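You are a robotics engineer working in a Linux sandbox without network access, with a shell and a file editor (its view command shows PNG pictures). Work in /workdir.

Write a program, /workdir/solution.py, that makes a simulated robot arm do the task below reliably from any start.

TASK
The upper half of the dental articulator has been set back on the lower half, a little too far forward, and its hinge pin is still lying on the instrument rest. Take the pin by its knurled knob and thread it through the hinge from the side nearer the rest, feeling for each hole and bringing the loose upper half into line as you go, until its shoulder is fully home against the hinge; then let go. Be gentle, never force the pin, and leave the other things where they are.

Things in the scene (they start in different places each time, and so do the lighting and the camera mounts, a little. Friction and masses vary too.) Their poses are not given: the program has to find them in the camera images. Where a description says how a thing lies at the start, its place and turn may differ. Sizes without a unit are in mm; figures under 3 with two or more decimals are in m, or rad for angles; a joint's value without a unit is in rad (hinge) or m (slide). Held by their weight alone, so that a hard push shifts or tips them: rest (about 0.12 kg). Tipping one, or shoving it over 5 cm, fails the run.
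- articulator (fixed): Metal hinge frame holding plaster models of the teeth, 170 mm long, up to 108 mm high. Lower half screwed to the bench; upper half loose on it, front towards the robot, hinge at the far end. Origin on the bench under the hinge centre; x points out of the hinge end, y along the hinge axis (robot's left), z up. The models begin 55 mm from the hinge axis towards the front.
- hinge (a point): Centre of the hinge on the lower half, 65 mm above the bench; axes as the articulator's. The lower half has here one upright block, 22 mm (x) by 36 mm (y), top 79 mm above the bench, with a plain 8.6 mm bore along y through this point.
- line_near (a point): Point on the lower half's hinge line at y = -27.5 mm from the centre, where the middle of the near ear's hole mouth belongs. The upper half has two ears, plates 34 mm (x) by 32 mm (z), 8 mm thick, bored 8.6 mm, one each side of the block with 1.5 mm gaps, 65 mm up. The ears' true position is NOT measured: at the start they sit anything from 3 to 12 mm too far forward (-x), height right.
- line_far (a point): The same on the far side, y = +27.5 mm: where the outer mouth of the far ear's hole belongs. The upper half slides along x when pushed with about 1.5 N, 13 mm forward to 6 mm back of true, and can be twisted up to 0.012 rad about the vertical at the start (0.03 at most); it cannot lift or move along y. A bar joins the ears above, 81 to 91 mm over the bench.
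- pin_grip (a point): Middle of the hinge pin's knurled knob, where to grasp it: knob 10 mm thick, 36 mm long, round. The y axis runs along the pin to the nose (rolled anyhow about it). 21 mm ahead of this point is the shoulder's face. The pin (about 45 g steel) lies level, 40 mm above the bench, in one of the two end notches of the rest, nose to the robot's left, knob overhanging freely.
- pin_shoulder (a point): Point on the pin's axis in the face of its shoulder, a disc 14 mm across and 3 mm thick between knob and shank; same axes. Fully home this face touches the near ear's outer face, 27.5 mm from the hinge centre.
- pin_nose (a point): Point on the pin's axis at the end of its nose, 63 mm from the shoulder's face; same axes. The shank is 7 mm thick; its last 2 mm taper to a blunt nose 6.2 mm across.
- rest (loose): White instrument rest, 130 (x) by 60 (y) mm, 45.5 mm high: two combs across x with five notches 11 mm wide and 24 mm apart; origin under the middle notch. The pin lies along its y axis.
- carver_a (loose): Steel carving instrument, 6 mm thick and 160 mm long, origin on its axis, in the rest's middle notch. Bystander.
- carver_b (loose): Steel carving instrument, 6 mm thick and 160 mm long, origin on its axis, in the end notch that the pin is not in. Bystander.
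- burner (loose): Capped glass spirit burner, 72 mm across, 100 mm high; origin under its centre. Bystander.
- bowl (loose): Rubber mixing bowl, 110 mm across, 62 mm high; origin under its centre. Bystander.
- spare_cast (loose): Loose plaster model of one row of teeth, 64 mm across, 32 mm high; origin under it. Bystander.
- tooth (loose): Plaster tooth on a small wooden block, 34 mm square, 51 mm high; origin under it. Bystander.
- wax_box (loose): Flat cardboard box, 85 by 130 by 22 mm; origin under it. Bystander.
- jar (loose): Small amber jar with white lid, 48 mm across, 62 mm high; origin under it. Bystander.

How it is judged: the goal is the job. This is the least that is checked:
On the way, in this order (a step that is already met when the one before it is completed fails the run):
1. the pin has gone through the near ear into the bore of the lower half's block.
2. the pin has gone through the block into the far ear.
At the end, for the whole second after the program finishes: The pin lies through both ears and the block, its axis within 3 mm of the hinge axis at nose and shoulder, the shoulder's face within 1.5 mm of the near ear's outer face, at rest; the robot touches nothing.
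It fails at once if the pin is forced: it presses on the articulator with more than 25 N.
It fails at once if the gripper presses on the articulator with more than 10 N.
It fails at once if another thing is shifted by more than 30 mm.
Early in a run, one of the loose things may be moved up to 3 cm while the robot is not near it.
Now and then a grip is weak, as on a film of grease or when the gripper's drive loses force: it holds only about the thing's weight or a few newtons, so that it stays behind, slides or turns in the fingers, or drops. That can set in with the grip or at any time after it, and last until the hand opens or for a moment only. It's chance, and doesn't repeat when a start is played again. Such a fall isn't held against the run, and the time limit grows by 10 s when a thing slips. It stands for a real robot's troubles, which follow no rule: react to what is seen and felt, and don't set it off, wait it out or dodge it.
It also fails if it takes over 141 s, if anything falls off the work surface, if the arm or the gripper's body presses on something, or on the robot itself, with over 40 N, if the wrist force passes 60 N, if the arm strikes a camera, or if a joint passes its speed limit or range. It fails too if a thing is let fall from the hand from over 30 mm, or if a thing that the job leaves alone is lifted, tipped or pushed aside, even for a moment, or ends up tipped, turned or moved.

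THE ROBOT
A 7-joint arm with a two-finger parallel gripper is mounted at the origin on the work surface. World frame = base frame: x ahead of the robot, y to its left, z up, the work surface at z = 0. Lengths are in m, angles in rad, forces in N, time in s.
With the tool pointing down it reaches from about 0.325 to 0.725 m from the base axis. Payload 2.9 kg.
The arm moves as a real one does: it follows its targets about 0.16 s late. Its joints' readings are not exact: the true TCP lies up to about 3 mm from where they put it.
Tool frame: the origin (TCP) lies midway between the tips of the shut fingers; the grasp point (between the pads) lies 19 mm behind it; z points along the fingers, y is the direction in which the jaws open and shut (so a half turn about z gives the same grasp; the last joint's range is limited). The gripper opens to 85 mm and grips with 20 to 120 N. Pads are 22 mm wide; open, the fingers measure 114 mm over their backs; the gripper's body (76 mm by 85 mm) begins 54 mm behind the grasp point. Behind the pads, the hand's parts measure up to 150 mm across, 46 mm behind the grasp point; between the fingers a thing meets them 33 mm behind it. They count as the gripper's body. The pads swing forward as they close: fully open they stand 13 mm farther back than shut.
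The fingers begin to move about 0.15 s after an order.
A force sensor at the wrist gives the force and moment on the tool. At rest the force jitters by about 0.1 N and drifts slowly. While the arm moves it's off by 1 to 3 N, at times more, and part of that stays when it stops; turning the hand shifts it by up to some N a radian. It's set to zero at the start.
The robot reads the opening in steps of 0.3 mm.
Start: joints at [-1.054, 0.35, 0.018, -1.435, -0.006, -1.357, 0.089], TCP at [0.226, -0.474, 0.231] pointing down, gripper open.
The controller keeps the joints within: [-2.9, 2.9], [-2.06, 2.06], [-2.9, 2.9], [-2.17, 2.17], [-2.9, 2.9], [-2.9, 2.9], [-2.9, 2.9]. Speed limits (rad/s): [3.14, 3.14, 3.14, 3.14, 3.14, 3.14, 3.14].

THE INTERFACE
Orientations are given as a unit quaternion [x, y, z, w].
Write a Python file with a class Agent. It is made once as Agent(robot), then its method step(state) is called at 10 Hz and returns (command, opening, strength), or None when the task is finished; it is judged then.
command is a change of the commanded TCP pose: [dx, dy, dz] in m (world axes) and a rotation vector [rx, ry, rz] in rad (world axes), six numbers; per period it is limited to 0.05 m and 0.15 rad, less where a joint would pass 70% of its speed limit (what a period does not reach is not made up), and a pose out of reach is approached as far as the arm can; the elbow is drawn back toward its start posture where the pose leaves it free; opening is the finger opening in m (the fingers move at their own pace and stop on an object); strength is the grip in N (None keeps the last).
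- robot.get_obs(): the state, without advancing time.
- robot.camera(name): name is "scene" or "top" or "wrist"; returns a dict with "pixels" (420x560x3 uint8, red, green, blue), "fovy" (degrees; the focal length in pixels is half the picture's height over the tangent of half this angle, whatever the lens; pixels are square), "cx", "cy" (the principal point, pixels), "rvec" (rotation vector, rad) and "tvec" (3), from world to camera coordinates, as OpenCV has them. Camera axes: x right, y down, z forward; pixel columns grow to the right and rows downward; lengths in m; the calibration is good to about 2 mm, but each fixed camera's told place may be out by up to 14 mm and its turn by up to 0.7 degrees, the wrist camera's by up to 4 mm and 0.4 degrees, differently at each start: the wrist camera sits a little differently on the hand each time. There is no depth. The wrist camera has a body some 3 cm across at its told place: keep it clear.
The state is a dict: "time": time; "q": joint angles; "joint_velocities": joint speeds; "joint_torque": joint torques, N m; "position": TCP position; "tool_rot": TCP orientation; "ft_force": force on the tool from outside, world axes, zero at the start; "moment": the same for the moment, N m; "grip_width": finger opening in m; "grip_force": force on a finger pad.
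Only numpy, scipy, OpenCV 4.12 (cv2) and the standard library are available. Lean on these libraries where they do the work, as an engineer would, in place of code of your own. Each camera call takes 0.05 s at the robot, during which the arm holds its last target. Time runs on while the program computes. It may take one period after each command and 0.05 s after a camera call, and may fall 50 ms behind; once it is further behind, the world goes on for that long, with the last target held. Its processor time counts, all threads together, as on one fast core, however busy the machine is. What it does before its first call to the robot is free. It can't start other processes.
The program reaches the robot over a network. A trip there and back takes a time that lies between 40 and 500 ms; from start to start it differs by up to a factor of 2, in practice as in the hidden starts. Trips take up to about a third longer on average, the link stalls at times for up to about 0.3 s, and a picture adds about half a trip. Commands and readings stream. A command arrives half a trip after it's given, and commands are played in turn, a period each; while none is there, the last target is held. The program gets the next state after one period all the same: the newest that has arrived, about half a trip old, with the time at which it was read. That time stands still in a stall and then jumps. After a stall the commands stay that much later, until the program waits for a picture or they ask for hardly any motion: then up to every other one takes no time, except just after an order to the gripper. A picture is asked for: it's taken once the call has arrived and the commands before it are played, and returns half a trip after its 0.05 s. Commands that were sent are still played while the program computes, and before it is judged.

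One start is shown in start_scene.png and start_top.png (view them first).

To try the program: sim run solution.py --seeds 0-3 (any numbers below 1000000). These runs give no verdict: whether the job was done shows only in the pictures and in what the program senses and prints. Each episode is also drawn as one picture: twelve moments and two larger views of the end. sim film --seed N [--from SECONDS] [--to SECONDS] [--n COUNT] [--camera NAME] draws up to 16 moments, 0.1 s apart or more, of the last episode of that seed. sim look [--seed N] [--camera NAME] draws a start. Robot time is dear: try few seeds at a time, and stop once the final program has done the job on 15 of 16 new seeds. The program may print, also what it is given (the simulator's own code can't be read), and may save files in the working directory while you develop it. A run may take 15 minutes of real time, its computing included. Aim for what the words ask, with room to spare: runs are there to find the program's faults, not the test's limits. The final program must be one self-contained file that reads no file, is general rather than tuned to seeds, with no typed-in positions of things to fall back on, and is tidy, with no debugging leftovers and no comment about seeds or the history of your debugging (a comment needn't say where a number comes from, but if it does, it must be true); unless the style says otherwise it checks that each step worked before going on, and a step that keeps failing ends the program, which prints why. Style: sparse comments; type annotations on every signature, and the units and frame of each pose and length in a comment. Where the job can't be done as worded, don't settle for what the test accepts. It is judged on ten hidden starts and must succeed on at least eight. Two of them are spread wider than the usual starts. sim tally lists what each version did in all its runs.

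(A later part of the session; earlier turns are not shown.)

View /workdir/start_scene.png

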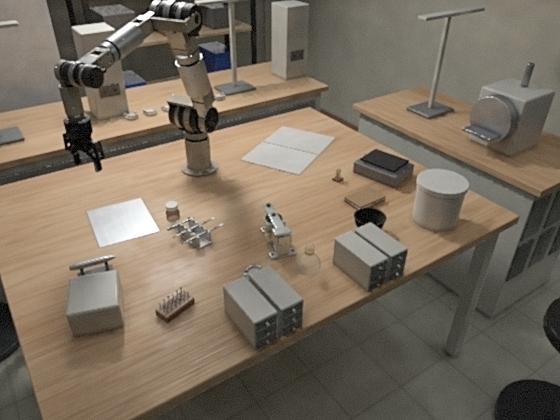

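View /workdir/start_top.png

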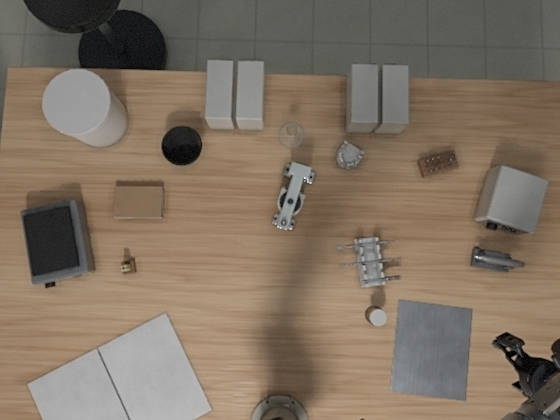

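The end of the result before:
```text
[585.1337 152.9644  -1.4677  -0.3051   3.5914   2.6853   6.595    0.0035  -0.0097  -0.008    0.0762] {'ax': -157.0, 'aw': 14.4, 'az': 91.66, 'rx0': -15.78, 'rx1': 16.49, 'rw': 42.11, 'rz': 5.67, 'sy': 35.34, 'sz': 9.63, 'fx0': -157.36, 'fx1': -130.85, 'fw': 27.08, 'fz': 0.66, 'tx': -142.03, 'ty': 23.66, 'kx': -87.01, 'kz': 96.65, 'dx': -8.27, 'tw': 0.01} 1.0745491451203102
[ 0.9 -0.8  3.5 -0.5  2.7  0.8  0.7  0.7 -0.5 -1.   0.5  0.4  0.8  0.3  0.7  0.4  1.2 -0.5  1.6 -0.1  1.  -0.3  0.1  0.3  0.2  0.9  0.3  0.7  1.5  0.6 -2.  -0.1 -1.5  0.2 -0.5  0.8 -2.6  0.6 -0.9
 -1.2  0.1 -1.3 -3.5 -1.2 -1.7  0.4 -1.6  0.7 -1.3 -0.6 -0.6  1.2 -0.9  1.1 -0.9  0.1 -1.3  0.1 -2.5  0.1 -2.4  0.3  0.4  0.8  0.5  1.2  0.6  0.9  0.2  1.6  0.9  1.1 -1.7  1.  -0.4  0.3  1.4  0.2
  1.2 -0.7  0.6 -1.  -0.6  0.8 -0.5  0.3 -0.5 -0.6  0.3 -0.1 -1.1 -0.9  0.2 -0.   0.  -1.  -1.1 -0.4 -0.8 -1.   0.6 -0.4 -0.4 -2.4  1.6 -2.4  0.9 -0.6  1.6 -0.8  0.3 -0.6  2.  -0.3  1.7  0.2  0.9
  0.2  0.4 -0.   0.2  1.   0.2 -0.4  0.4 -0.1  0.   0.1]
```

```bash
cd /workdir; cat >> ba0.py <<'E'
def res2(x,usek):
    d=dict(D); d.update(zip(K,x[11:])); r=[]
    for j,(i,o) in enumerate(obs.items()):
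        c=sh[i]; f=210/np.tan(np.radians(c['fovy'])/2); v=x[-30:].reshape(5,6)[j]
        for b,e,X,Y in o:
            p=np.array(eval(e,{},d),float)
            if b=='U': p=R.from_euler('z',d['tw']).apply(p)+[d['dx'],0,0]
            p=R.from_euler('z',x[3]).apply(p)+x[:3]
            q=R.from_rotvec(c['rvec']).apply(p)+c['tvec']*1000
            q=R.from_rotvec(x[7:10]+v[3:]).apply(q)+x[4:7]+v[:3]; n=q[:2]/q[2]; n=n*(1+usek*x[10]*n@n)
            a=off[i]; r+=list(n*f+[c['cx'],c['cy']]-[a[0]+(X-a[2]+.5)/3-.5,a[1]+(Y-a[3]+.5)/3-.5])
        r+=list(v*np.r_[[.3]*3,[100]*3])
    return np.array(r+list(x[4:7]*.1)+list(x[7:10]*60))
for k in (0,1):
    s2=least_squares(res2,np.r_[s.x,np.zeros(30)],x_scale='jac',args=(k,))
    print(s2.x[:11],dict(zip(K,s2.x[11:].round(3).tolist())),s2.fun.std()); print(s2.x[-30:].reshape(5,6))
E
python3 ba0.py | tail -14
python3 -c "
import cv2,numpy as np
im=cv2.imread('pics/look_1.png').astype(float); s=im[...,2]-im[...,0]
for x in (10,60,150,180,280,300,420,480,540):
  p=s[65:95,x-4:x+5].mean(1); g=np.diff(p); k=g.argmax(); w=g[k-2:k+3].clip(0); print(x,round(65.5+(w@np.arange(k-2,k+3))/w.sum(),2))
"
```

```text
  1.2 -0.7  0.6 -1.  -0.6  0.8 -0.5  0.3 -0.5 -0.6  0.3 -0.1 -1.1 -0.9  0.2 -0.   0.  -1.  -1.1 -0.4 -0.8 -1.   0.6 -0.4 -0.4 -2.4  1.6 -2.4  0.9 -0.6  1.6 -0.8  0.3 -0.6  2.  -0.3  1.7  0.2  0.9
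  0.2  0.4 -0.   0.2  1.   0.2 -0.4  0.4 -0.1  0.   0.1]
[  584.7203   152.3576    -1.6377    -0.2967     2.9329     2.9643     7.1857     0.0055    -0.008      0.0029 -6376.3719] {'ax': -163.374, 'aw': 14.65, 'az': 91.533, 'rx0': -15.735, 'rx1': 16.71, 'rw': 42.187, 'rz': 5.765, 'sy': 35.223, 'sz': 9.302, 'fx0': -162.527, 'fx1': -134.104, 'fw': 28.123, 'fz': -1.389, 'tx': -145.154, 'ty': 25.164, 'kx': -88.77, 'kz': 96.472, 'dx': -8.755, 'tw': 0.005} 0.5395843243874083
[[-0.2347  0.1023  3.4152  0.0029 -0.0024 -0.003 ]
 [ 1.5562 -0.7234 -1.1344 -0.0013  0.0022  0.0039]
 [ 0.091   0.2256 -2.3447 -0.0008 -0.0037  0.0018]
 [-1.5751  1.672   0.6818  0.0028  0.0026 -0.0015]
 [ 0.4884 -0.9471  0.1805 -0.0016 -0.0016 -0.0002]]
[584.7087 152.303   -1.5793  -0.2962   2.8614   2.9505   7.2032   0.0056  -0.0078   0.0031  -0.0083] {'ax': -164.083, 'aw': 14.664, 'az': 91.529, 'rx0': -15.743, 'rx1': 16.712, 'rw': 42.2, 'rz': 5.744, 'sy': 35.229, 'sz': 9.298, 'fx0': -163.0, 'fx1': -134.361, 'fw': 28.256, 'fz': -1.412, 'tx': -145.486, 'ty': 25.277, 'kx': -88.914, 'kz': 96.532, 'dx': -8.747, 'tw': 0.005} 0.539384022508254
[[-0.28    0.0714  3.4966  0.003  -0.0023 -0.0029]
 [ 1.5585 -0.713  -1.1238 -0.0013  0.0022  0.004 ]
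 [ 0.0788  0.2572 -2.3936 -0.0008 -0.0034  0.0016]
 [-1.5606  1.6837  0.6642  0.0027  0.0024 -0.0015]
 [ 0.5211 -0.9713  0.1572 -0.0016 -0.0017 -0.0001]]
10 80.45
60 77.57
150 79.65
180 79.68
280 80.26
300 79.63
420 79.48
480 79.39
540 79.39
```

```bash
cd /workdir; python3 -c "
import pickle,cv2,numpy as np
sh,log=pickle.load(open('d/e1.pkl','rb'))
def sat(p):
  p=p.astype(np.float32); return np.clip((p[...,0]-p[...,2])/(p.sum(2)+20)*3*255+40,0,255).astype(np.uint8)
def cr(i,x,y,w=280,h=200,k=3): return cv2.resize(sat(sh[i]['pixels'])[y:y+h,x:x+w],None,fx=k,fy=k,interpolation=cv2.INTER_NEAREST)
cv2.imwrite('m.png',np.vstack([np.hstack([cr(3,140,140),cr(0,160,140)]),np.hstack([cr(6,50,120),cr(5,60,100)])]))
"
```

View /workdir/m.png

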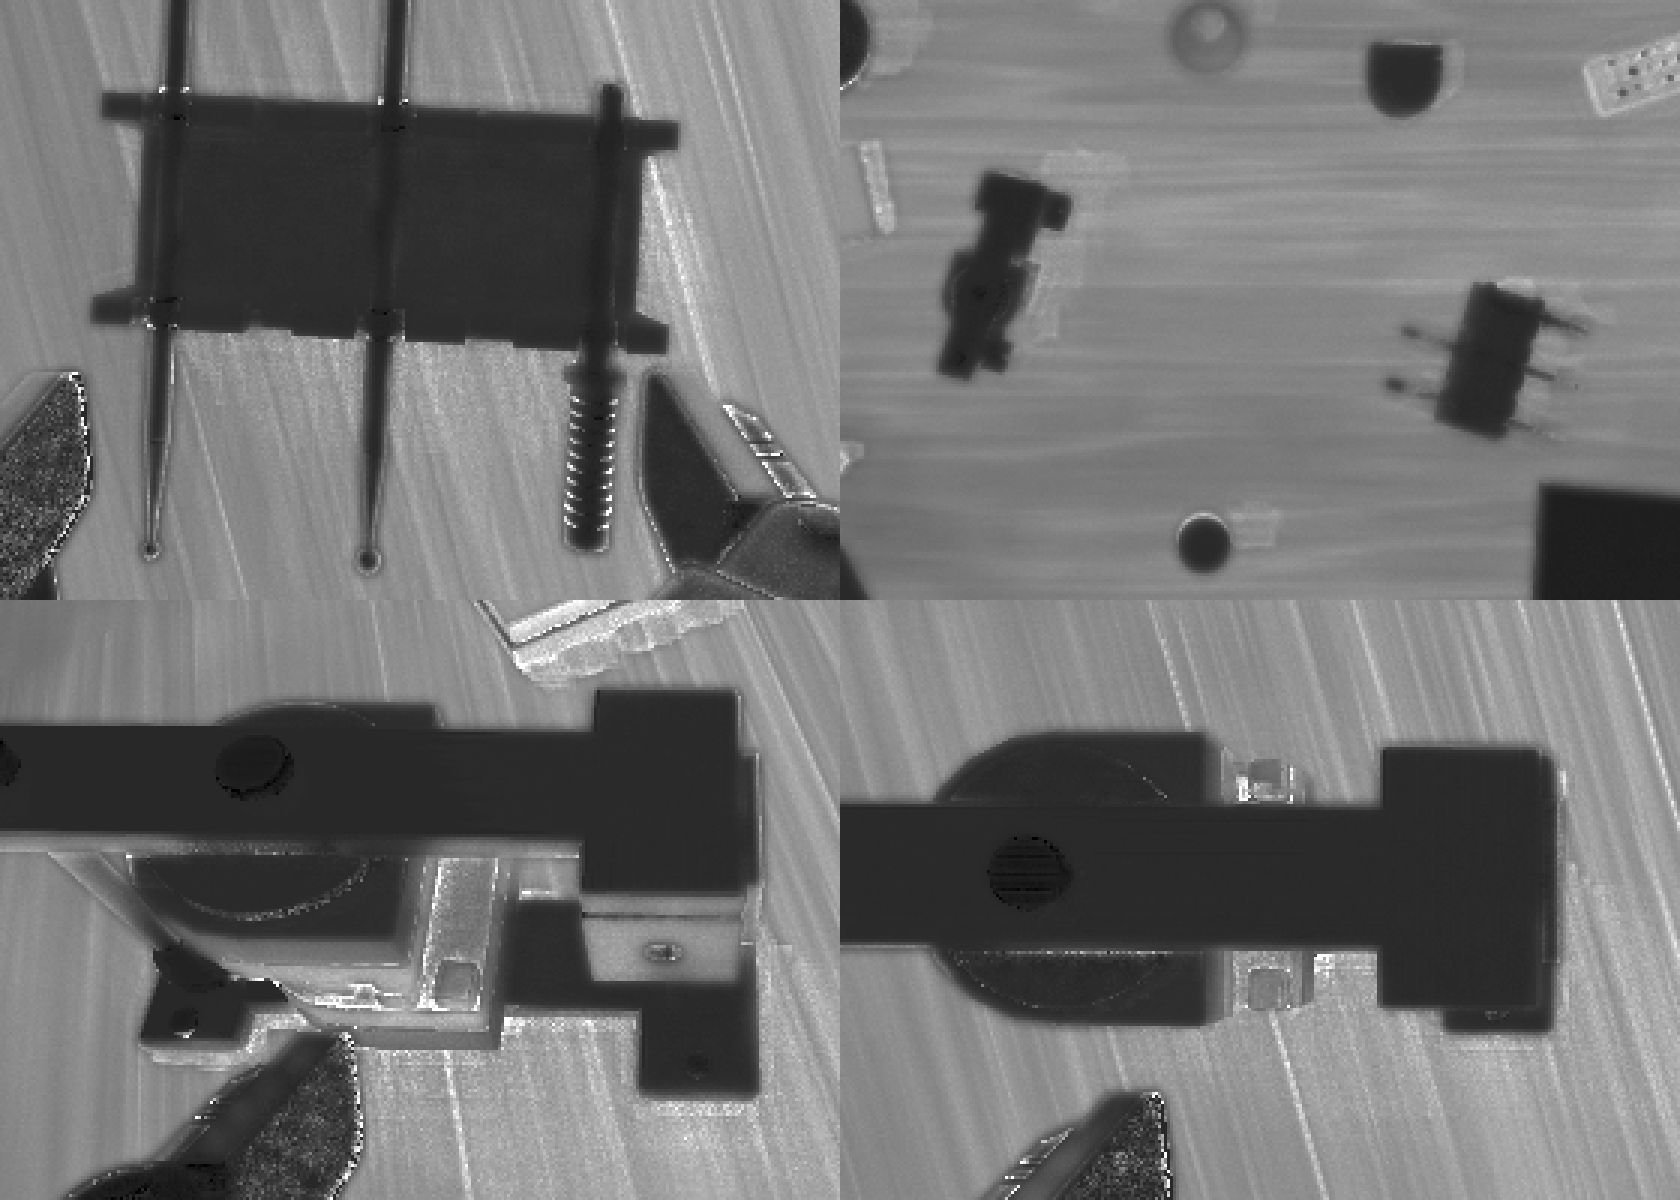

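```bash
cd /workdir; cat > e2.py <<'E'
import numpy as np, pickle, time
from scipy.spatial.transform import Rotation as R
np.set_printoptions(precision=4,suppress=True,linewidth=200)
def back(c,uv,z):
    f=210/np.tan(np.radians(c['fovy'])/2); Rc=R.from_rotvec([.0056,-.0078,.0031]); t=Rc.apply(c['tvec'])+[.0029,.003,.0072]; Rc=(Rc*R.from_rotvec(c['rvec'])).as_matrix(); p=-Rc.T@t
    d=Rc.T@np.array([(uv[0]-c['cx'])/f,(uv[1]-c['cy'])/f,1]); return p+d*(z-p[2])/d[2]
def tool(yaw,tilt=0):
    return R.from_euler('z',yaw)*R.from_euler('x',np.pi)*R.from_euler('y',tilt)
class Agent:
    def __init__(s,robot):
        s.r=robot; s.g=s.run(); s.shots=[]; s.log=[]; s.open=.085
    def step(s,st):
        s.st=st; o=next(s.g,None); st['cmd']=s.p.copy(); s.log.append(st)
        return o
    def wait(s,n):
        for i in range(n): yield np.zeros(6),s.open,60
    def move(s,p,r,v=.25,w=1.0,wait=15):
        p0,r0=s.p,s.R; rv=(r*r0.inv()).as_rotvec()
        n=int(max(np.linalg.norm(p-p0)/v,np.linalg.norm(rv)/w)*15)+5
        for i in range(1,n+1):
            a=i/n; a=a*a*(3-2*a)
            pn=p0+a*(p-p0); rn=R.from_rotvec(a*rv)*r0
            c=np.r_[pn-s.p,(rn*s.R.inv()).as_rotvec()]; s.p,s.R=pn,rn
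            yield c,s.open,60
        yield from s.wait(wait)
    def shot(s,name='wrist'):
        c=s.r.camera(name); st=c['st']=s.r.get_obs(); c['name']=name; s.shots.append(c)
        Rc=R.from_rotvec(c['rvec']).as_matrix(); p=-Rc.T@c['tvec'];Rt=R.from_quat(st['tool_rot']).as_matrix()
        print(len(s.shots)-1,round(st['time'],2),st['position']-s.p,(R.from_quat(st['tool_rot'])*s.R.inv()).as_rotvec(),st['ft_force'],st['grip_width'],st['grip_force'],Rt.T@(p-st['position']),R.from_matrix(Rt.T@Rc.T).as_rotvec())
        return c
    def run(s):
        c=pickle.load(open('d/e1.pkl','rb'))[0][3]
        N=back(c,(343.7,167.7),.0385); K=back(c,(334.7,323.3),.0385); d=(N-K); print(N,K,np.linalg.norm(d)); d/=np.linalg.norm(d)
        yaw=np.arctan2(d[1],d[0]); G=(N+K)/2-d*.0345
        s.p=s.st['position'].copy(); s.R=R.from_quat(s.st['tool_rot'])
        yield from s.wait(10); s.shot()
        yield from s.move(s.p+[0,0,.001],s.R); s.shot()
        s.p=s.st['position'].copy(); s.R=R.from_quat(s.st['tool_rot'])
        r=tool(yaw,.5); up=np.array([0,0,1.]); P=G+r.apply([0,0,.011])
        yield from s.move(P+up*.12,r); s.shot(); s.shot()
        s.open=.04
        yield from s.move(P+up*.05,r); s.shot()
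        yield from s.move(P,r,.08); s.shot()
        s.open=0
        yield from s.wait(15); s.shot()
        yield from s.move(P+up*.08,r,.08); s.shot()
        ya=-.2962; A=R.from_euler('z',ya); hole=np.array([.5847,.1523,-.0015])+A.apply([-.0087,-.0275,.065]); d=A.apply([0,1,0]); ex=A.apply([1,0,0])
        r=tool(ya+np.pi/2,.5); P=hole-d*.087+r.apply([0,0,.011])
        yield from s.move(P-d*.03+up*.06,r); s.shot()
        yield from s.move(P-d*.03,r,.08); s.shot()
        yield from s.move(P-d*.008,r,.08); s.shot()
        yield from s.move(P-d*.005+up*.008,r,.08)
        f0=s.st['ft_force']
        for i in range(60):
            if (s.st['ft_force']-f0)@d<-5: break
            s.p=s.p+d*.0002; yield np.r_[d*.0002,0,0,0],0,60
        yield from s.wait(15); s.shot()
        for i in range(15):
            s.p=s.p-d*.0002; yield np.r_[-d*.0002,0,0,0],0,60
        yield from s.wait(10); s.shot()
        pickle.dump((s.shots,s.log),open('d/e2.pkl','wb'))
E
sim run e2.py --seeds 0; python3 -c "
import pickle,cv2,numpy as np
np.set_printoptions(precision=2,suppress=True,linewidth=200)
sh,log=pickle.load(open('d/e2.pkl','rb'))
im=[c['pixels'][...,::-1] for c in sh[3:]]
while len(im)%3: im.append(im[0]*0)
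cv2.imwrite('m.png',np.vstack([np.hstack(im[i:i+3]) for i in range(0,len(im),3)]))
from scipy.spatial.transform import Rotation as R
A=R.from_euler('z',.2962)
for s in log[-125:]: print(round(s['time'],2),A.apply(s['cmd'])*1000,A.apply(s['position'])*1000,A.apply(s['ft_force']),s['moment'],round(s['grip_force'],1))
"
```

View /workdir/m.png

```text
seed 0: ran (49.28 s)
  peaks (forces smoothed over 0.04 s; joint_speed as a share of its limit): {'wrist_N': 7.93, 'joint_speed': 0.36}
  printed:
    [ 0.4974 -0.2499  0.0385] [ 0.4627 -0.3523  0.0385] 0.10812490613469071
    0 1.48 [-0.     -0.      0.0001] [-0.0002  0.     -0.    ] [-0.0583 -0.0618  0.0133] 0.084942 0.0 [ 0.0679  0.0099 -0.1432] [-0.2103 -0.2095  1.5606]
    1 4.18 [ 0.0007 -0.0021  0.0028] [-0.0062 -0.0019  0.0003] [ 0.0848  0.0549 -0.3603] 0.084942 0.0 [ 0.0679  0.01   -0.1432] [-0.2102 -0.2095  1.5607]
    2 10.38 [-0.      0.     -0.0001] [-0.0001  0.     -0.    ] [-0.5876 -0.831  -0.0732] 0.084942 0.0 [ 0.0679  0.0099 -0.1432] [-0.2103 -0.2096  1.5606]
    3 11.09 [-0.0001 -0.     -0.    ] [-0.0001  0.     -0.0001] [-0.4933 -0.6972 -0.0369] 0.084942 0.0 [ 0.0678  0.0099 -0.1432] [-0.2103 -0.2095  1.5607]
    4 14.21 [-0.0001 -0.     -0.0001] [-0.0001  0.0001 -0.0001] [-0.4805 -0.6011 -0.0407] 0.040095 0.0 [ 0.0678  0.0099 -0.1431] [-0.2103 -0.2095  1.5607]
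    5 17.81 [-0.0003  0.0003 -0.0005] [ 0.0002  0.0005 -0.0002] [-0.6393 -0.5458 -0.2971] 0.040095 0.0 [ 0.0679  0.0099 -0.1433] [-0.2103 -0.2095  1.5606]
    6 19.98 [-0.0001  0.     -0.0001] [ 0.0002  0.0006 -0.0008] [-0.4977 -0.9097  0.5107] 0.0077220000000000006 59.20321583747864 [ 0.0678  0.0099 -0.1433] [-0.2103 -0.2093  1.5604]
    7 24.06 [-0.0001 -0.0001  0.    ] [-0.0001  0.     -0.0003] [-0.4279 -0.4966 -0.954 ] 0.0077220000000000006 59.21036660671234 [ 0.0679  0.01   -0.1432] [-0.2102 -0.2094  1.5606]
    8 29.11 [-0.0001  0.     -0.    ] [-0.0001 -0.     -0.    ] [-0.4024 -0.4666 -0.5747] 0.0077220000000000006 59.20778810977936 [ 0.0678  0.0099 -0.1432] [-0.2104 -0.2095  1.5607]
    9 33.02 [-0.0004  0.     -0.0002] [-0.0001  0.0004 -0.0002] [-0.5059 -0.4927 -0.3785] 0.0077220000000000006 59.21331703662872 [ 0.0676  0.0094 -0.1428] [-0.2095 -0.2108  1.5611]
    10 36.13 [ 0.0004 -0.0006  0.0001] [-0.0005 -0.0011 -0.0014] [-0.6257 -0.6614 -0.3941] 0.0077220000000000006 59.21432375907898 [ 0.0675  0.0101 -0.1435] [-0.2105 -0.2093  1.5614]
    11 44.55 [-0.0003 -0.0036 -0.0005] [-0.0032 -0.0007 -0.0026] [-2.5529 -7.9132  0.3748] 0.0077220000000000006 59.45452630519867 [ 0.0679  0.0099 -0.1432] [-0.2103 -0.2095  1.5606]
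    12 47.76 [ 0.0006 -0.0008 -0.0005] [-0.0033 -0.0009 -0.0025] [-2.0894 -6.303   0.3741] 0.0077220000000000006 59.44916546344757 [ 0.0679  0.0099 -0.1432] [-0.2103 -0.2095  1.5606]
seed 0 drawn, picture: /workdir/pics/film_3_0.png
1 run
33.09 [506.08 179.88  53.85] [505.85 177.01  53.65] [-0.33 -0.59 -0.3 ] [-0.36  0.14  0.02] 59.2
33.24 [506.08 182.81  53.85] [506.02 177.04  53.76] [-0.22 -0.57 -0.37] [-0.37  0.13  0.01] 59.2
33.33 [506.08 186.28  53.85] [506.04 177.02  53.75] [-0.38 -0.62 -0.37] [-0.37  0.11  0.01] 59.2
33.42 [506.08 189.93  53.85] [506.09 177.03  53.78] [-0.29 -0.59 -0.23] [-0.38  0.14  0.01] 59.2
33.55 [506.08 193.4   53.85] [505.88 177.04  53.79] [-0.34 -0.6  -0.45] [-0.36  0.14  0.01] 59.2
33.59 [506.08 196.33  53.85] [505.87 177.1   53.8 ] [-0.33 -0.54 -0.39] [-0.38  0.13  0.01] 59.2
33.74 [506.08 198.35  53.85] [505.6  177.94  53.82] [-0.26 -0.71 -0.76] [-0.38  0.12 -0.  ] 59.2
33.84 [506.08 199.11  53.85] [505.56 179.4   53.98] [ 0.16 -0.58 -0.24] [-0.37  0.13  0.01] 59.2
33.92 [506.08 199.11  53.85] [505.98 180.74  53.89] [-0.19 -0.93 -0.07] [-0.38  0.12  0.01] 59.2
34.04 [506.08 199.11  53.85] [506.68 183.6   53.77] [ 0.02 -0.83 -0.23] [-0.39  0.13  0.01] 59.2
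34.15 [506.08 199.11  53.85] [506.52 188.04  53.72] [ 0.05 -0.66 -0.41] [-0.37  0.11  0.01] 59.2
34.25 [506.08 199.11  53.85] [506.14 192.32  53.69] [-0.3  -0.98 -0.54] [-0.37  0.12  0.01] 59.2
34.35 [506.08 199.11  53.85] [505.68 196.06  53.69] [ 0.23 -0.58 -0.61] [-0.39  0.11  0.  ] 59.2
34.45 [506.08 199.11  53.85] [505.14 199.4   53.71] [-0.42 -0.61 -0.53] [-0.36  0.12  0.02] 59.2
34.55 [506.08 199.11  53.85] [504.65 202.03  53.86] [-0.25 -0.44 -0.31] [-0.38  0.1   0.01] 59.2
34.62 [506.08 199.11  53.85] [504.61 202.28  53.93] [-0.63 -0.61 -0.38] [-0.36  0.13  0.01] 59.2
34.74 [506.08 199.11  53.85] [504.95 201.11  53.81] [-0.66 -0.41 -0.21] [-0.38  0.16  0.02] 59.2
34.82 [506.08 199.11  53.85] [505.6  200.52  54.06] [-0.16 -0.51 -0.25] [-0.37  0.11  0.01] 59.2
34.95 [506.08 199.11  53.85] [505.76 200.17  53.85] [-0.07 -0.65 -0.52] [-0.38  0.12  0.01] 59.2
35.03 [506.08 199.11  53.85] [505.81 200.02  53.81] [-0.26 -0.58 -0.67] [-0.38  0.12 -0.01] 59.2
35.11 [506.08 199.11  53.85] [505.82 199.99  53.82] [-0.07 -0.29 -0.6 ] [-0.35  0.12  0.01] 59.2
35.24 [506.08 199.11  53.85] [505.96 199.4   53.75] [-0.21 -0.73 -0.46] [-0.38  0.13  0.02] 59.2
35.34 [506.08 199.11  53.85] [506.06 199.12  53.76] [-0.27 -0.65 -0.4 ] [-0.37  0.13  0.02] 59.2
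35.44 [506.08 199.33  54.44] [506.11 198.84  53.73] [-0.33 -0.82 -0.66] [-0.38  0.14  0.01] 59.2
36.23 [506.08 199.89  55.92] [506.47 198.83  53.82] [-0.13 -0.6  -0.51] [-0.37  0.13  0.01] 59.2
36.34 [506.08 200.61  57.85] [506.35 198.97  53.61] [-0.21 -0.62 -0.55] [-0.37  0.13  0.01] 59.2
36.43 [506.08 201.33  59.77] [506.31 199.05  53.62] [-0.3  -0.64 -0.57] [-0.37  0.12  0.02] 59.2
36.53 [506.08 201.89  61.25] [506.3  199.06  53.58] [-0.15 -0.57 -0.59] [-0.36  0.12  0.02] 59.2
36.64 [506.08 202.11  61.85] [506.24 199.12  53.6 ] [-0.15 -0.83 -0.66] [-0.37  0.13  0.02] 59.2
36.73 [506.08 202.11  61.85] [505.86 199.31  53.64] [-0.34 -0.71 -0.68] [-0.38  0.13  0.03] 59.2
36.85 [506.08 202.11  61.85] [505.26 199.58  53.75] [-0.45 -0.72 -0.43] [-0.38  0.12  0.01] 59.2
36.9 [506.08 202.11  61.85] [505.3  199.92  54.06] [-0.05 -0.57 -0.39] [-0.38  0.11  0.02] 59.2
37.02 [506.08 202.11  61.85] [504.88 200.88  54.95] [-0.05 -0.49 -0.93] [-0.39  0.14  0.01] 59.2
37.13 [506.08 202.11  61.85] [505.32 201.85  57.9 ] [-0.22 -0.84 -0.52] [-0.37  0.13  0.02] 59.2
37.25 [506.08 202.11  61.85] [505.68 202.48  60.2 ] [-0.16 -0.92 -0.35] [-0.38  0.12  0.01] 59.2
37.34 [506.08 202.11  61.85] [505.82 202.61  61.09] [-0.16 -0.74 -0.4 ] [-0.37  0.12  0.01] 59.2
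37.39 [506.08 202.11  61.85] [505.89 202.64  61.4 ] [-0.11 -0.8  -0.53] [-0.37  0.12  0.01] 59.2
37.53 [506.08 202.11  61.85] [505.95 202.29  61.65] [-0.08 -0.86 -0.54] [-0.37  0.13  0.  ] 59.2
37.65 [506.08 202.11  61.85] [505.98 202.19  61.77] [-0.13 -0.9  -0.43] [-0.38  0.13 -0.  ] 59.2
37.74 [506.08 202.11  61.85] [506.01 202.14  61.79] [-0.23 -0.93 -0.46] [-0.38  0.13  0.01] 59.2
37.81 [506.08 202.11  61.85] [506.01 202.11  61.8 ] [-0.22 -0.9  -0.49] [-0.37  0.12  0.02] 59.2
37.95 [506.08 202.11  61.85] [506.01 202.08  61.82] [-0.1  -0.8  -0.39] [-0.39  0.13 -0.  ] 59.2
38.05 [506.08 202.11  61.85] [506.03 202.05  61.82] [-0.19 -0.97 -0.53] [-0.39  0.12  0.01] 59.2
38.14 [506.08 202.11  61.85] [506.06 202.    61.83] [-0.23 -0.9  -0.53] [-0.37  0.12  0.02] 59.2
38.24 [506.08 202.31  61.85] [506.02 202.    61.83] [-0.06 -0.98 -0.43] [-0.39  0.1   0.01] 59.2
38.33 [506.08 202.51  61.85] [506.01 201.97  61.82] [-0.02 -0.81 -0.47] [-0.38  0.11  0.02] 59.2
38.44 [506.08 202.71  61.85] [506.04 201.95  61.84] [-0.   -0.86 -0.48] [-0.39  0.11  0.01] 59.2
38.51 [506.08 202.91  61.85] [506.04 201.92  61.83] [-0.12 -0.95 -0.51] [-0.38  0.13  0.01] 59.2
38.64 [506.08 203.11  61.85] [506.03 201.9   61.83] [-0.09 -0.8  -0.59] [-0.38  0.12  0.02] 59.2
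38.72 [506.08 203.31  61.85] [506.04 201.85  61.85] [-0.12 -0.74 -0.43] [-0.38  0.12  0.01] 59.2
38.85 [506.08 203.51  61.85] [506.04 201.93  61.86] [-0.02 -0.86 -0.66] [-0.37  0.11  0.01] 59.2
38.92 [506.08 203.71  61.85] [506.04 202.02  61.87] [-0.03 -0.81 -0.52] [-0.39  0.13  0.  ] 59.2
39.03 [506.08 203.91  61.85] [506.   202.22  61.89] [-0.03 -0.75 -0.64] [-0.38  0.13  0.01] 59.2
39.15 [506.08 204.11  61.85] [505.96 202.46  61.91] [-0.3  -0.44 -0.63] [-0.38  0.13  0.02] 59.2
39.22 [506.08 204.31  61.85] [505.94 202.57  61.92] [-0.41 -0.55 -0.59] [-0.37  0.11  0.02] 59.2
39.33 [506.08 204.51  61.85] [505.88 202.79  61.95] [-0.3  -0.54 -0.68] [-0.38  0.13  0.02] 59.2
39.45 [506.08 204.71  61.85] [505.86 203.01  62.  ] [-0.33 -0.67 -0.5 ] [-0.39  0.12  0.01] 59.2
39.52 [506.08 204.91  61.85] [505.82 203.15  62.  ] [-0.3  -0.55 -0.53] [-0.37  0.13  0.  ] 59.2
39.63 [506.08 205.11  61.85] [505.8  203.37  62.04] [-0.18 -0.43 -0.46] [-0.38  0.12  0.03] 59.2
39.74 [506.08 205.31  61.85] [505.74 203.84  62.13] [-0.21 -0.5  -0.5 ] [-0.36  0.13 -0.  ] 59.2
39.83 [506.08 205.51  61.85] [505.71 204.04  62.17] [-0.23 -0.59 -0.5 ] [-0.37  0.12  0.01] 59.2
39.89 [506.08 205.71  61.85] [505.67 204.15  62.17] [-0.3  -0.51 -0.4 ] [-0.38  0.12  0.02] 59.2
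40.03 [506.08 205.91  61.85] [505.76 204.48  62.24] [-0.36 -0.28 -0.82] [-0.37  0.12  0.01] 59.2
40.12 [506.08 206.11  61.85] [505.92 204.63  62.23] [-0.33 -0.57 -0.67] [-0.37  0.12  0.01] 59.2
40.22 [506.08 206.31  61.85] [505.96 204.84  62.23] [-0.42 -0.48 -0.62] [-0.38  0.13  0.01] 59.2
40.34 [506.08 206.51  61.85] [505.94 205.12  62.21] [-0.31 -0.63 -0.63] [-0.37  0.13  0.02] 59.2
40.44 [506.08 206.71  61.85] [505.92 205.3   62.2 ] [-0.36 -0.57 -0.6 ] [-0.37  0.13  0.02] 59.2
40.53 [506.08 206.91  61.85] [506.01 205.49  62.26] [-0.14 -0.42 -0.63] [-0.37  0.12  0.01] 59.2
40.65 [506.08 207.11  61.85] [506.32 205.69  62.51] [-0.37 -0.39 -0.51] [-0.37  0.13 -0.  ] 59.2
40.72 [506.08 207.31  61.85] [506.28 205.81  62.53] [-0.38 -0.44 -0.54] [-0.38  0.12  0.02] 59.2
40.81 [506.08 207.51  61.85] [506.44 206.01  62.52] [-0.34 -0.39 -0.67] [-0.38  0.13  0.02] 59.2
40.92 [506.08 207.71  61.85] [506.34 206.23  62.52] [-0.63 -0.38 -0.69] [-0.36  0.13  0.01] 59.2
41.04 [506.08 207.91  61.85] [506.24 206.45  62.49] [-0.6  -0.3  -0.48] [-0.37  0.14  0.02] 59.2
41.15 [506.08 208.11  61.85] [506.22 206.45  62.48] [-0.58 -0.49 -0.45] [-0.38  0.13  0.02] 59.2
41.24 [506.08 208.31  61.85] [506.46 206.45  62.5 ] [-0.53 -0.66 -0.55] [-0.42  0.17  0.02] 59.2
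41.33 [506.08 208.51  61.85] [506.31 206.47  62.14] [-0.28 -0.5  -0.59] [-0.38  0.12  0.01] 59.2
41.39 [506.08 208.71  61.85] [506.24 206.46  61.97] [-0.19 -0.64 -0.57] [-0.41  0.14  0.03] 59.2
41.52 [506.08 208.91  61.85] [506.22 206.47  61.79] [-0.36 -0.72 -0.6 ] [-0.39  0.15  0.02] 59.2
41.64 [506.08 209.11  61.85] [506.36 206.49  61.68] [-0.31 -0.73 -0.57] [-0.42  0.14  0.01] 59.2
41.73 [506.08 209.31  61.85] [506.74 206.44  61.89] [-0.45 -0.41 -0.57] [-0.37  0.11  0.  ] 59.2
41.8 [506.08 209.51  61.85] [506.79 206.48  61.91] [-0.37 -0.85 -0.49] [-0.41  0.15  0.02] 59.2
41.94 [506.08 209.71  61.85] [506.78 206.53  61.85] [-0.39 -2.05 -0.44] [-0.58  0.2   0.02] 59.2
42.02 [506.08 209.91  61.85] [506.84 206.59  61.77] [-0.32 -3.03 -0.43] [-0.71  0.24  0.  ] 59.2
42.15 [506.08 210.11  61.85] [506.81 206.64  61.69] [-0.24 -4.79 -0.22] [-0.97  0.28  0.  ] 59.3
42.23 [506.08 210.31  61.85] [506.81 206.67  61.68] [-0.08 -5.84 -0.2 ] [-1.12  0.33 -0.01] 59.4
42.35 [506.08 210.31  61.85] [506.74 206.74  61.62] [-0.21 -6.88 -0.09] [-1.23  0.39  0.01] 59.4
42.43 [506.08 210.31  61.85] [506.77 206.76  61.58] [-0.26 -7.13  0.  ] [-1.26  0.4   0.02] 59.4
42.55 [506.08 210.31  61.85] [506.79 206.77  61.55] [-0.36 -7.51  0.18] [-1.31  0.41  0.01] 59.4
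42.62 [506.08 210.31  61.85] [506.8  206.77  61.51] [-0.33 -7.83  0.16] [-1.32  0.42  0.01] 59.4
42.75 [506.08 210.31  61.85] [506.85 206.79  61.49] [-0.39 -8.06  0.1 ] [-1.36  0.43  0.01] 59.5
42.84 [506.08 210.31  61.85] [506.87 206.79  61.44] [-0.24 -8.27  0.35] [-1.41  0.43  0.01] 59.5
42.94 [506.08 210.31  61.85] [506.91 206.8   61.45] [-0.35 -8.4   0.26] [-1.43  0.45  0.01] 59.5
43.04 [506.08 210.31  61.85] [506.84 206.81  61.4 ] [-0.36 -8.46  0.34] [-1.43  0.42  0.  ] 59.5
43.14 [506.08 210.31  61.85] [506.87 206.82  61.4 ] [-0.29 -8.32  0.4 ] [-1.43  0.44  0.01] 59.5
43.24 [506.08 210.31  61.85] [506.9  206.81  61.42] [-0.28 -8.47  0.33] [-1.42  0.43  0.02] 59.5
43.33 [506.08 210.31  61.85] [506.91 206.81  61.43] [-0.21 -8.45  0.22] [-1.41  0.43  0.01] 59.5
43.4 [506.08 210.31  61.85] [506.87 206.8   61.38] [-0.11 -8.49  0.43] [-1.41  0.44 -0.  ] 59.5
43.52 [506.08 210.31  61.85] [506.89 206.82  61.39] [-0.27 -8.44  0.44] [-1.42  0.42 -0.  ] 59.5
43.64 [506.08 210.31  61.85] [506.87 206.8   61.38] [-0.15 -8.34  0.48] [-1.4   0.42 -0.01] 59.5
43.71 [506.08 210.31  61.85] [506.89 206.82  61.39] [-0.13 -8.33  0.35] [-1.4   0.42 -0.  ] 59.5
43.84 [506.08 210.11  61.85] [506.87 206.8   61.4 ] [-0.25 -8.32  0.48] [-1.4   0.43 -0.01] 59.5
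44.66 [506.08 209.91  61.85] [506.86 206.81  61.37] [-0.04 -8.19  0.36] [-1.38  0.42 -0.01] 59.5
44.77 [506.08 209.71  61.85] [506.83 206.79  61.34] [-0.2  -8.24  0.48] [-1.38  0.41 -0.  ] 59.5
44.85 [506.08 209.51  61.85] [506.87 206.78  61.37] [-0.21 -8.15  0.52] [-1.37  0.41 -0.01] 59.5
44.96 [506.08 209.31  61.85] [506.85 206.77  61.35] [-0.24 -8.37  0.48] [-1.39  0.41 -0.02] 59.5
45.01 [506.08 209.11  61.85] [506.88 206.82  61.39] [-0.2  -8.36  0.45] [-1.38  0.41 -0.01] 59.5
45.15 [506.08 208.91  61.85] [506.86 206.77  61.38] [-0.25 -8.33  0.32] [-1.39  0.4   0.  ] 59.5
45.24 [506.08 208.71  61.85] [506.85 206.81  61.39] [-0.18 -8.4   0.47] [-1.39  0.41 -0.01] 59.5
45.33 [506.08 208.51  61.85] [506.86 206.81  61.39] [-0.18 -8.33  0.41] [-1.38  0.42 -0.01] 59.5
45.45 [506.08 208.31  61.85] [506.85 206.78  61.37] [-0.15 -8.34  0.39] [-1.38  0.42 -0.01] 59.5
45.56 [506.08 208.11  61.85] [506.86 206.81  61.37] [-0.19 -8.39  0.43] [-1.38  0.41 -0.02] 59.5
45.56 [506.08 207.91  61.85] [506.86 206.81  61.37] [-0.19 -8.39  0.43] [-1.38  0.41 -0.02] 59.5
45.75 [506.08 207.71  61.85] [506.86 206.81  61.37] [-0.22 -8.33  0.38] [-1.38  0.4  -0.  ] 59.5
45.81 [506.08 207.51  61.85] [506.84 206.75  61.37] [-0.28 -7.71  0.42] [-1.3   0.39 -0.  ] 59.4
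45.92 [506.08 207.31  61.85] [506.87 206.75  61.36] [-0.25 -7.41  0.47] [-1.25  0.38 -0.01] 59.4
46.06 [506.08 207.31  61.85] [506.88 206.75  61.39] [-0.21 -7.26  0.48] [-1.22  0.36 -0.01] 59.4
46.12 [506.08 207.31  61.85] [506.87 206.74  61.36] [-0.26 -7.26  0.48] [-1.22  0.36 -0.01] 59.4
46.23 [506.08 207.31  61.85] [506.85 206.76  61.38] [-0.27 -7.12  0.43] [-1.19  0.37 -0.  ] 59.4
46.36 [506.08 207.31  61.85] [506.88 206.72  61.37] [-0.26 -6.92  0.35] [-1.18  0.34  0.  ] 59.4
46.46 [506.08 207.31  61.85] [506.89 206.73  61.39] [-0.19 -6.85  0.38] [-1.17  0.34 -0.  ] 59.4
46.56 [506.08 207.31  61.85] [506.86 206.69  61.36] [-0.08 -6.85  0.42] [-1.16  0.36 -0.01] 59.4
46.67 [506.08 207.31  61.85] [506.88 206.69  61.36] [-0.23 -6.75  0.41] [-1.16  0.35  0.  ] 59.5
46.72 [506.08 207.31  61.85] [506.88 206.72  61.38] [-0.22 -6.81  0.38] [-1.16  0.35 -0.01] 59.4
46.86 [506.08 207.31  61.85] [506.88 206.71  61.38] [-0.13 -6.7   0.41] [-1.16  0.34 -0.01] 59.5
46.96 [506.08 207.31  61.85] [506.86 206.72  61.38] [-0.25 -6.77  0.37] [-1.17  0.35 -0.01] 59.4
```

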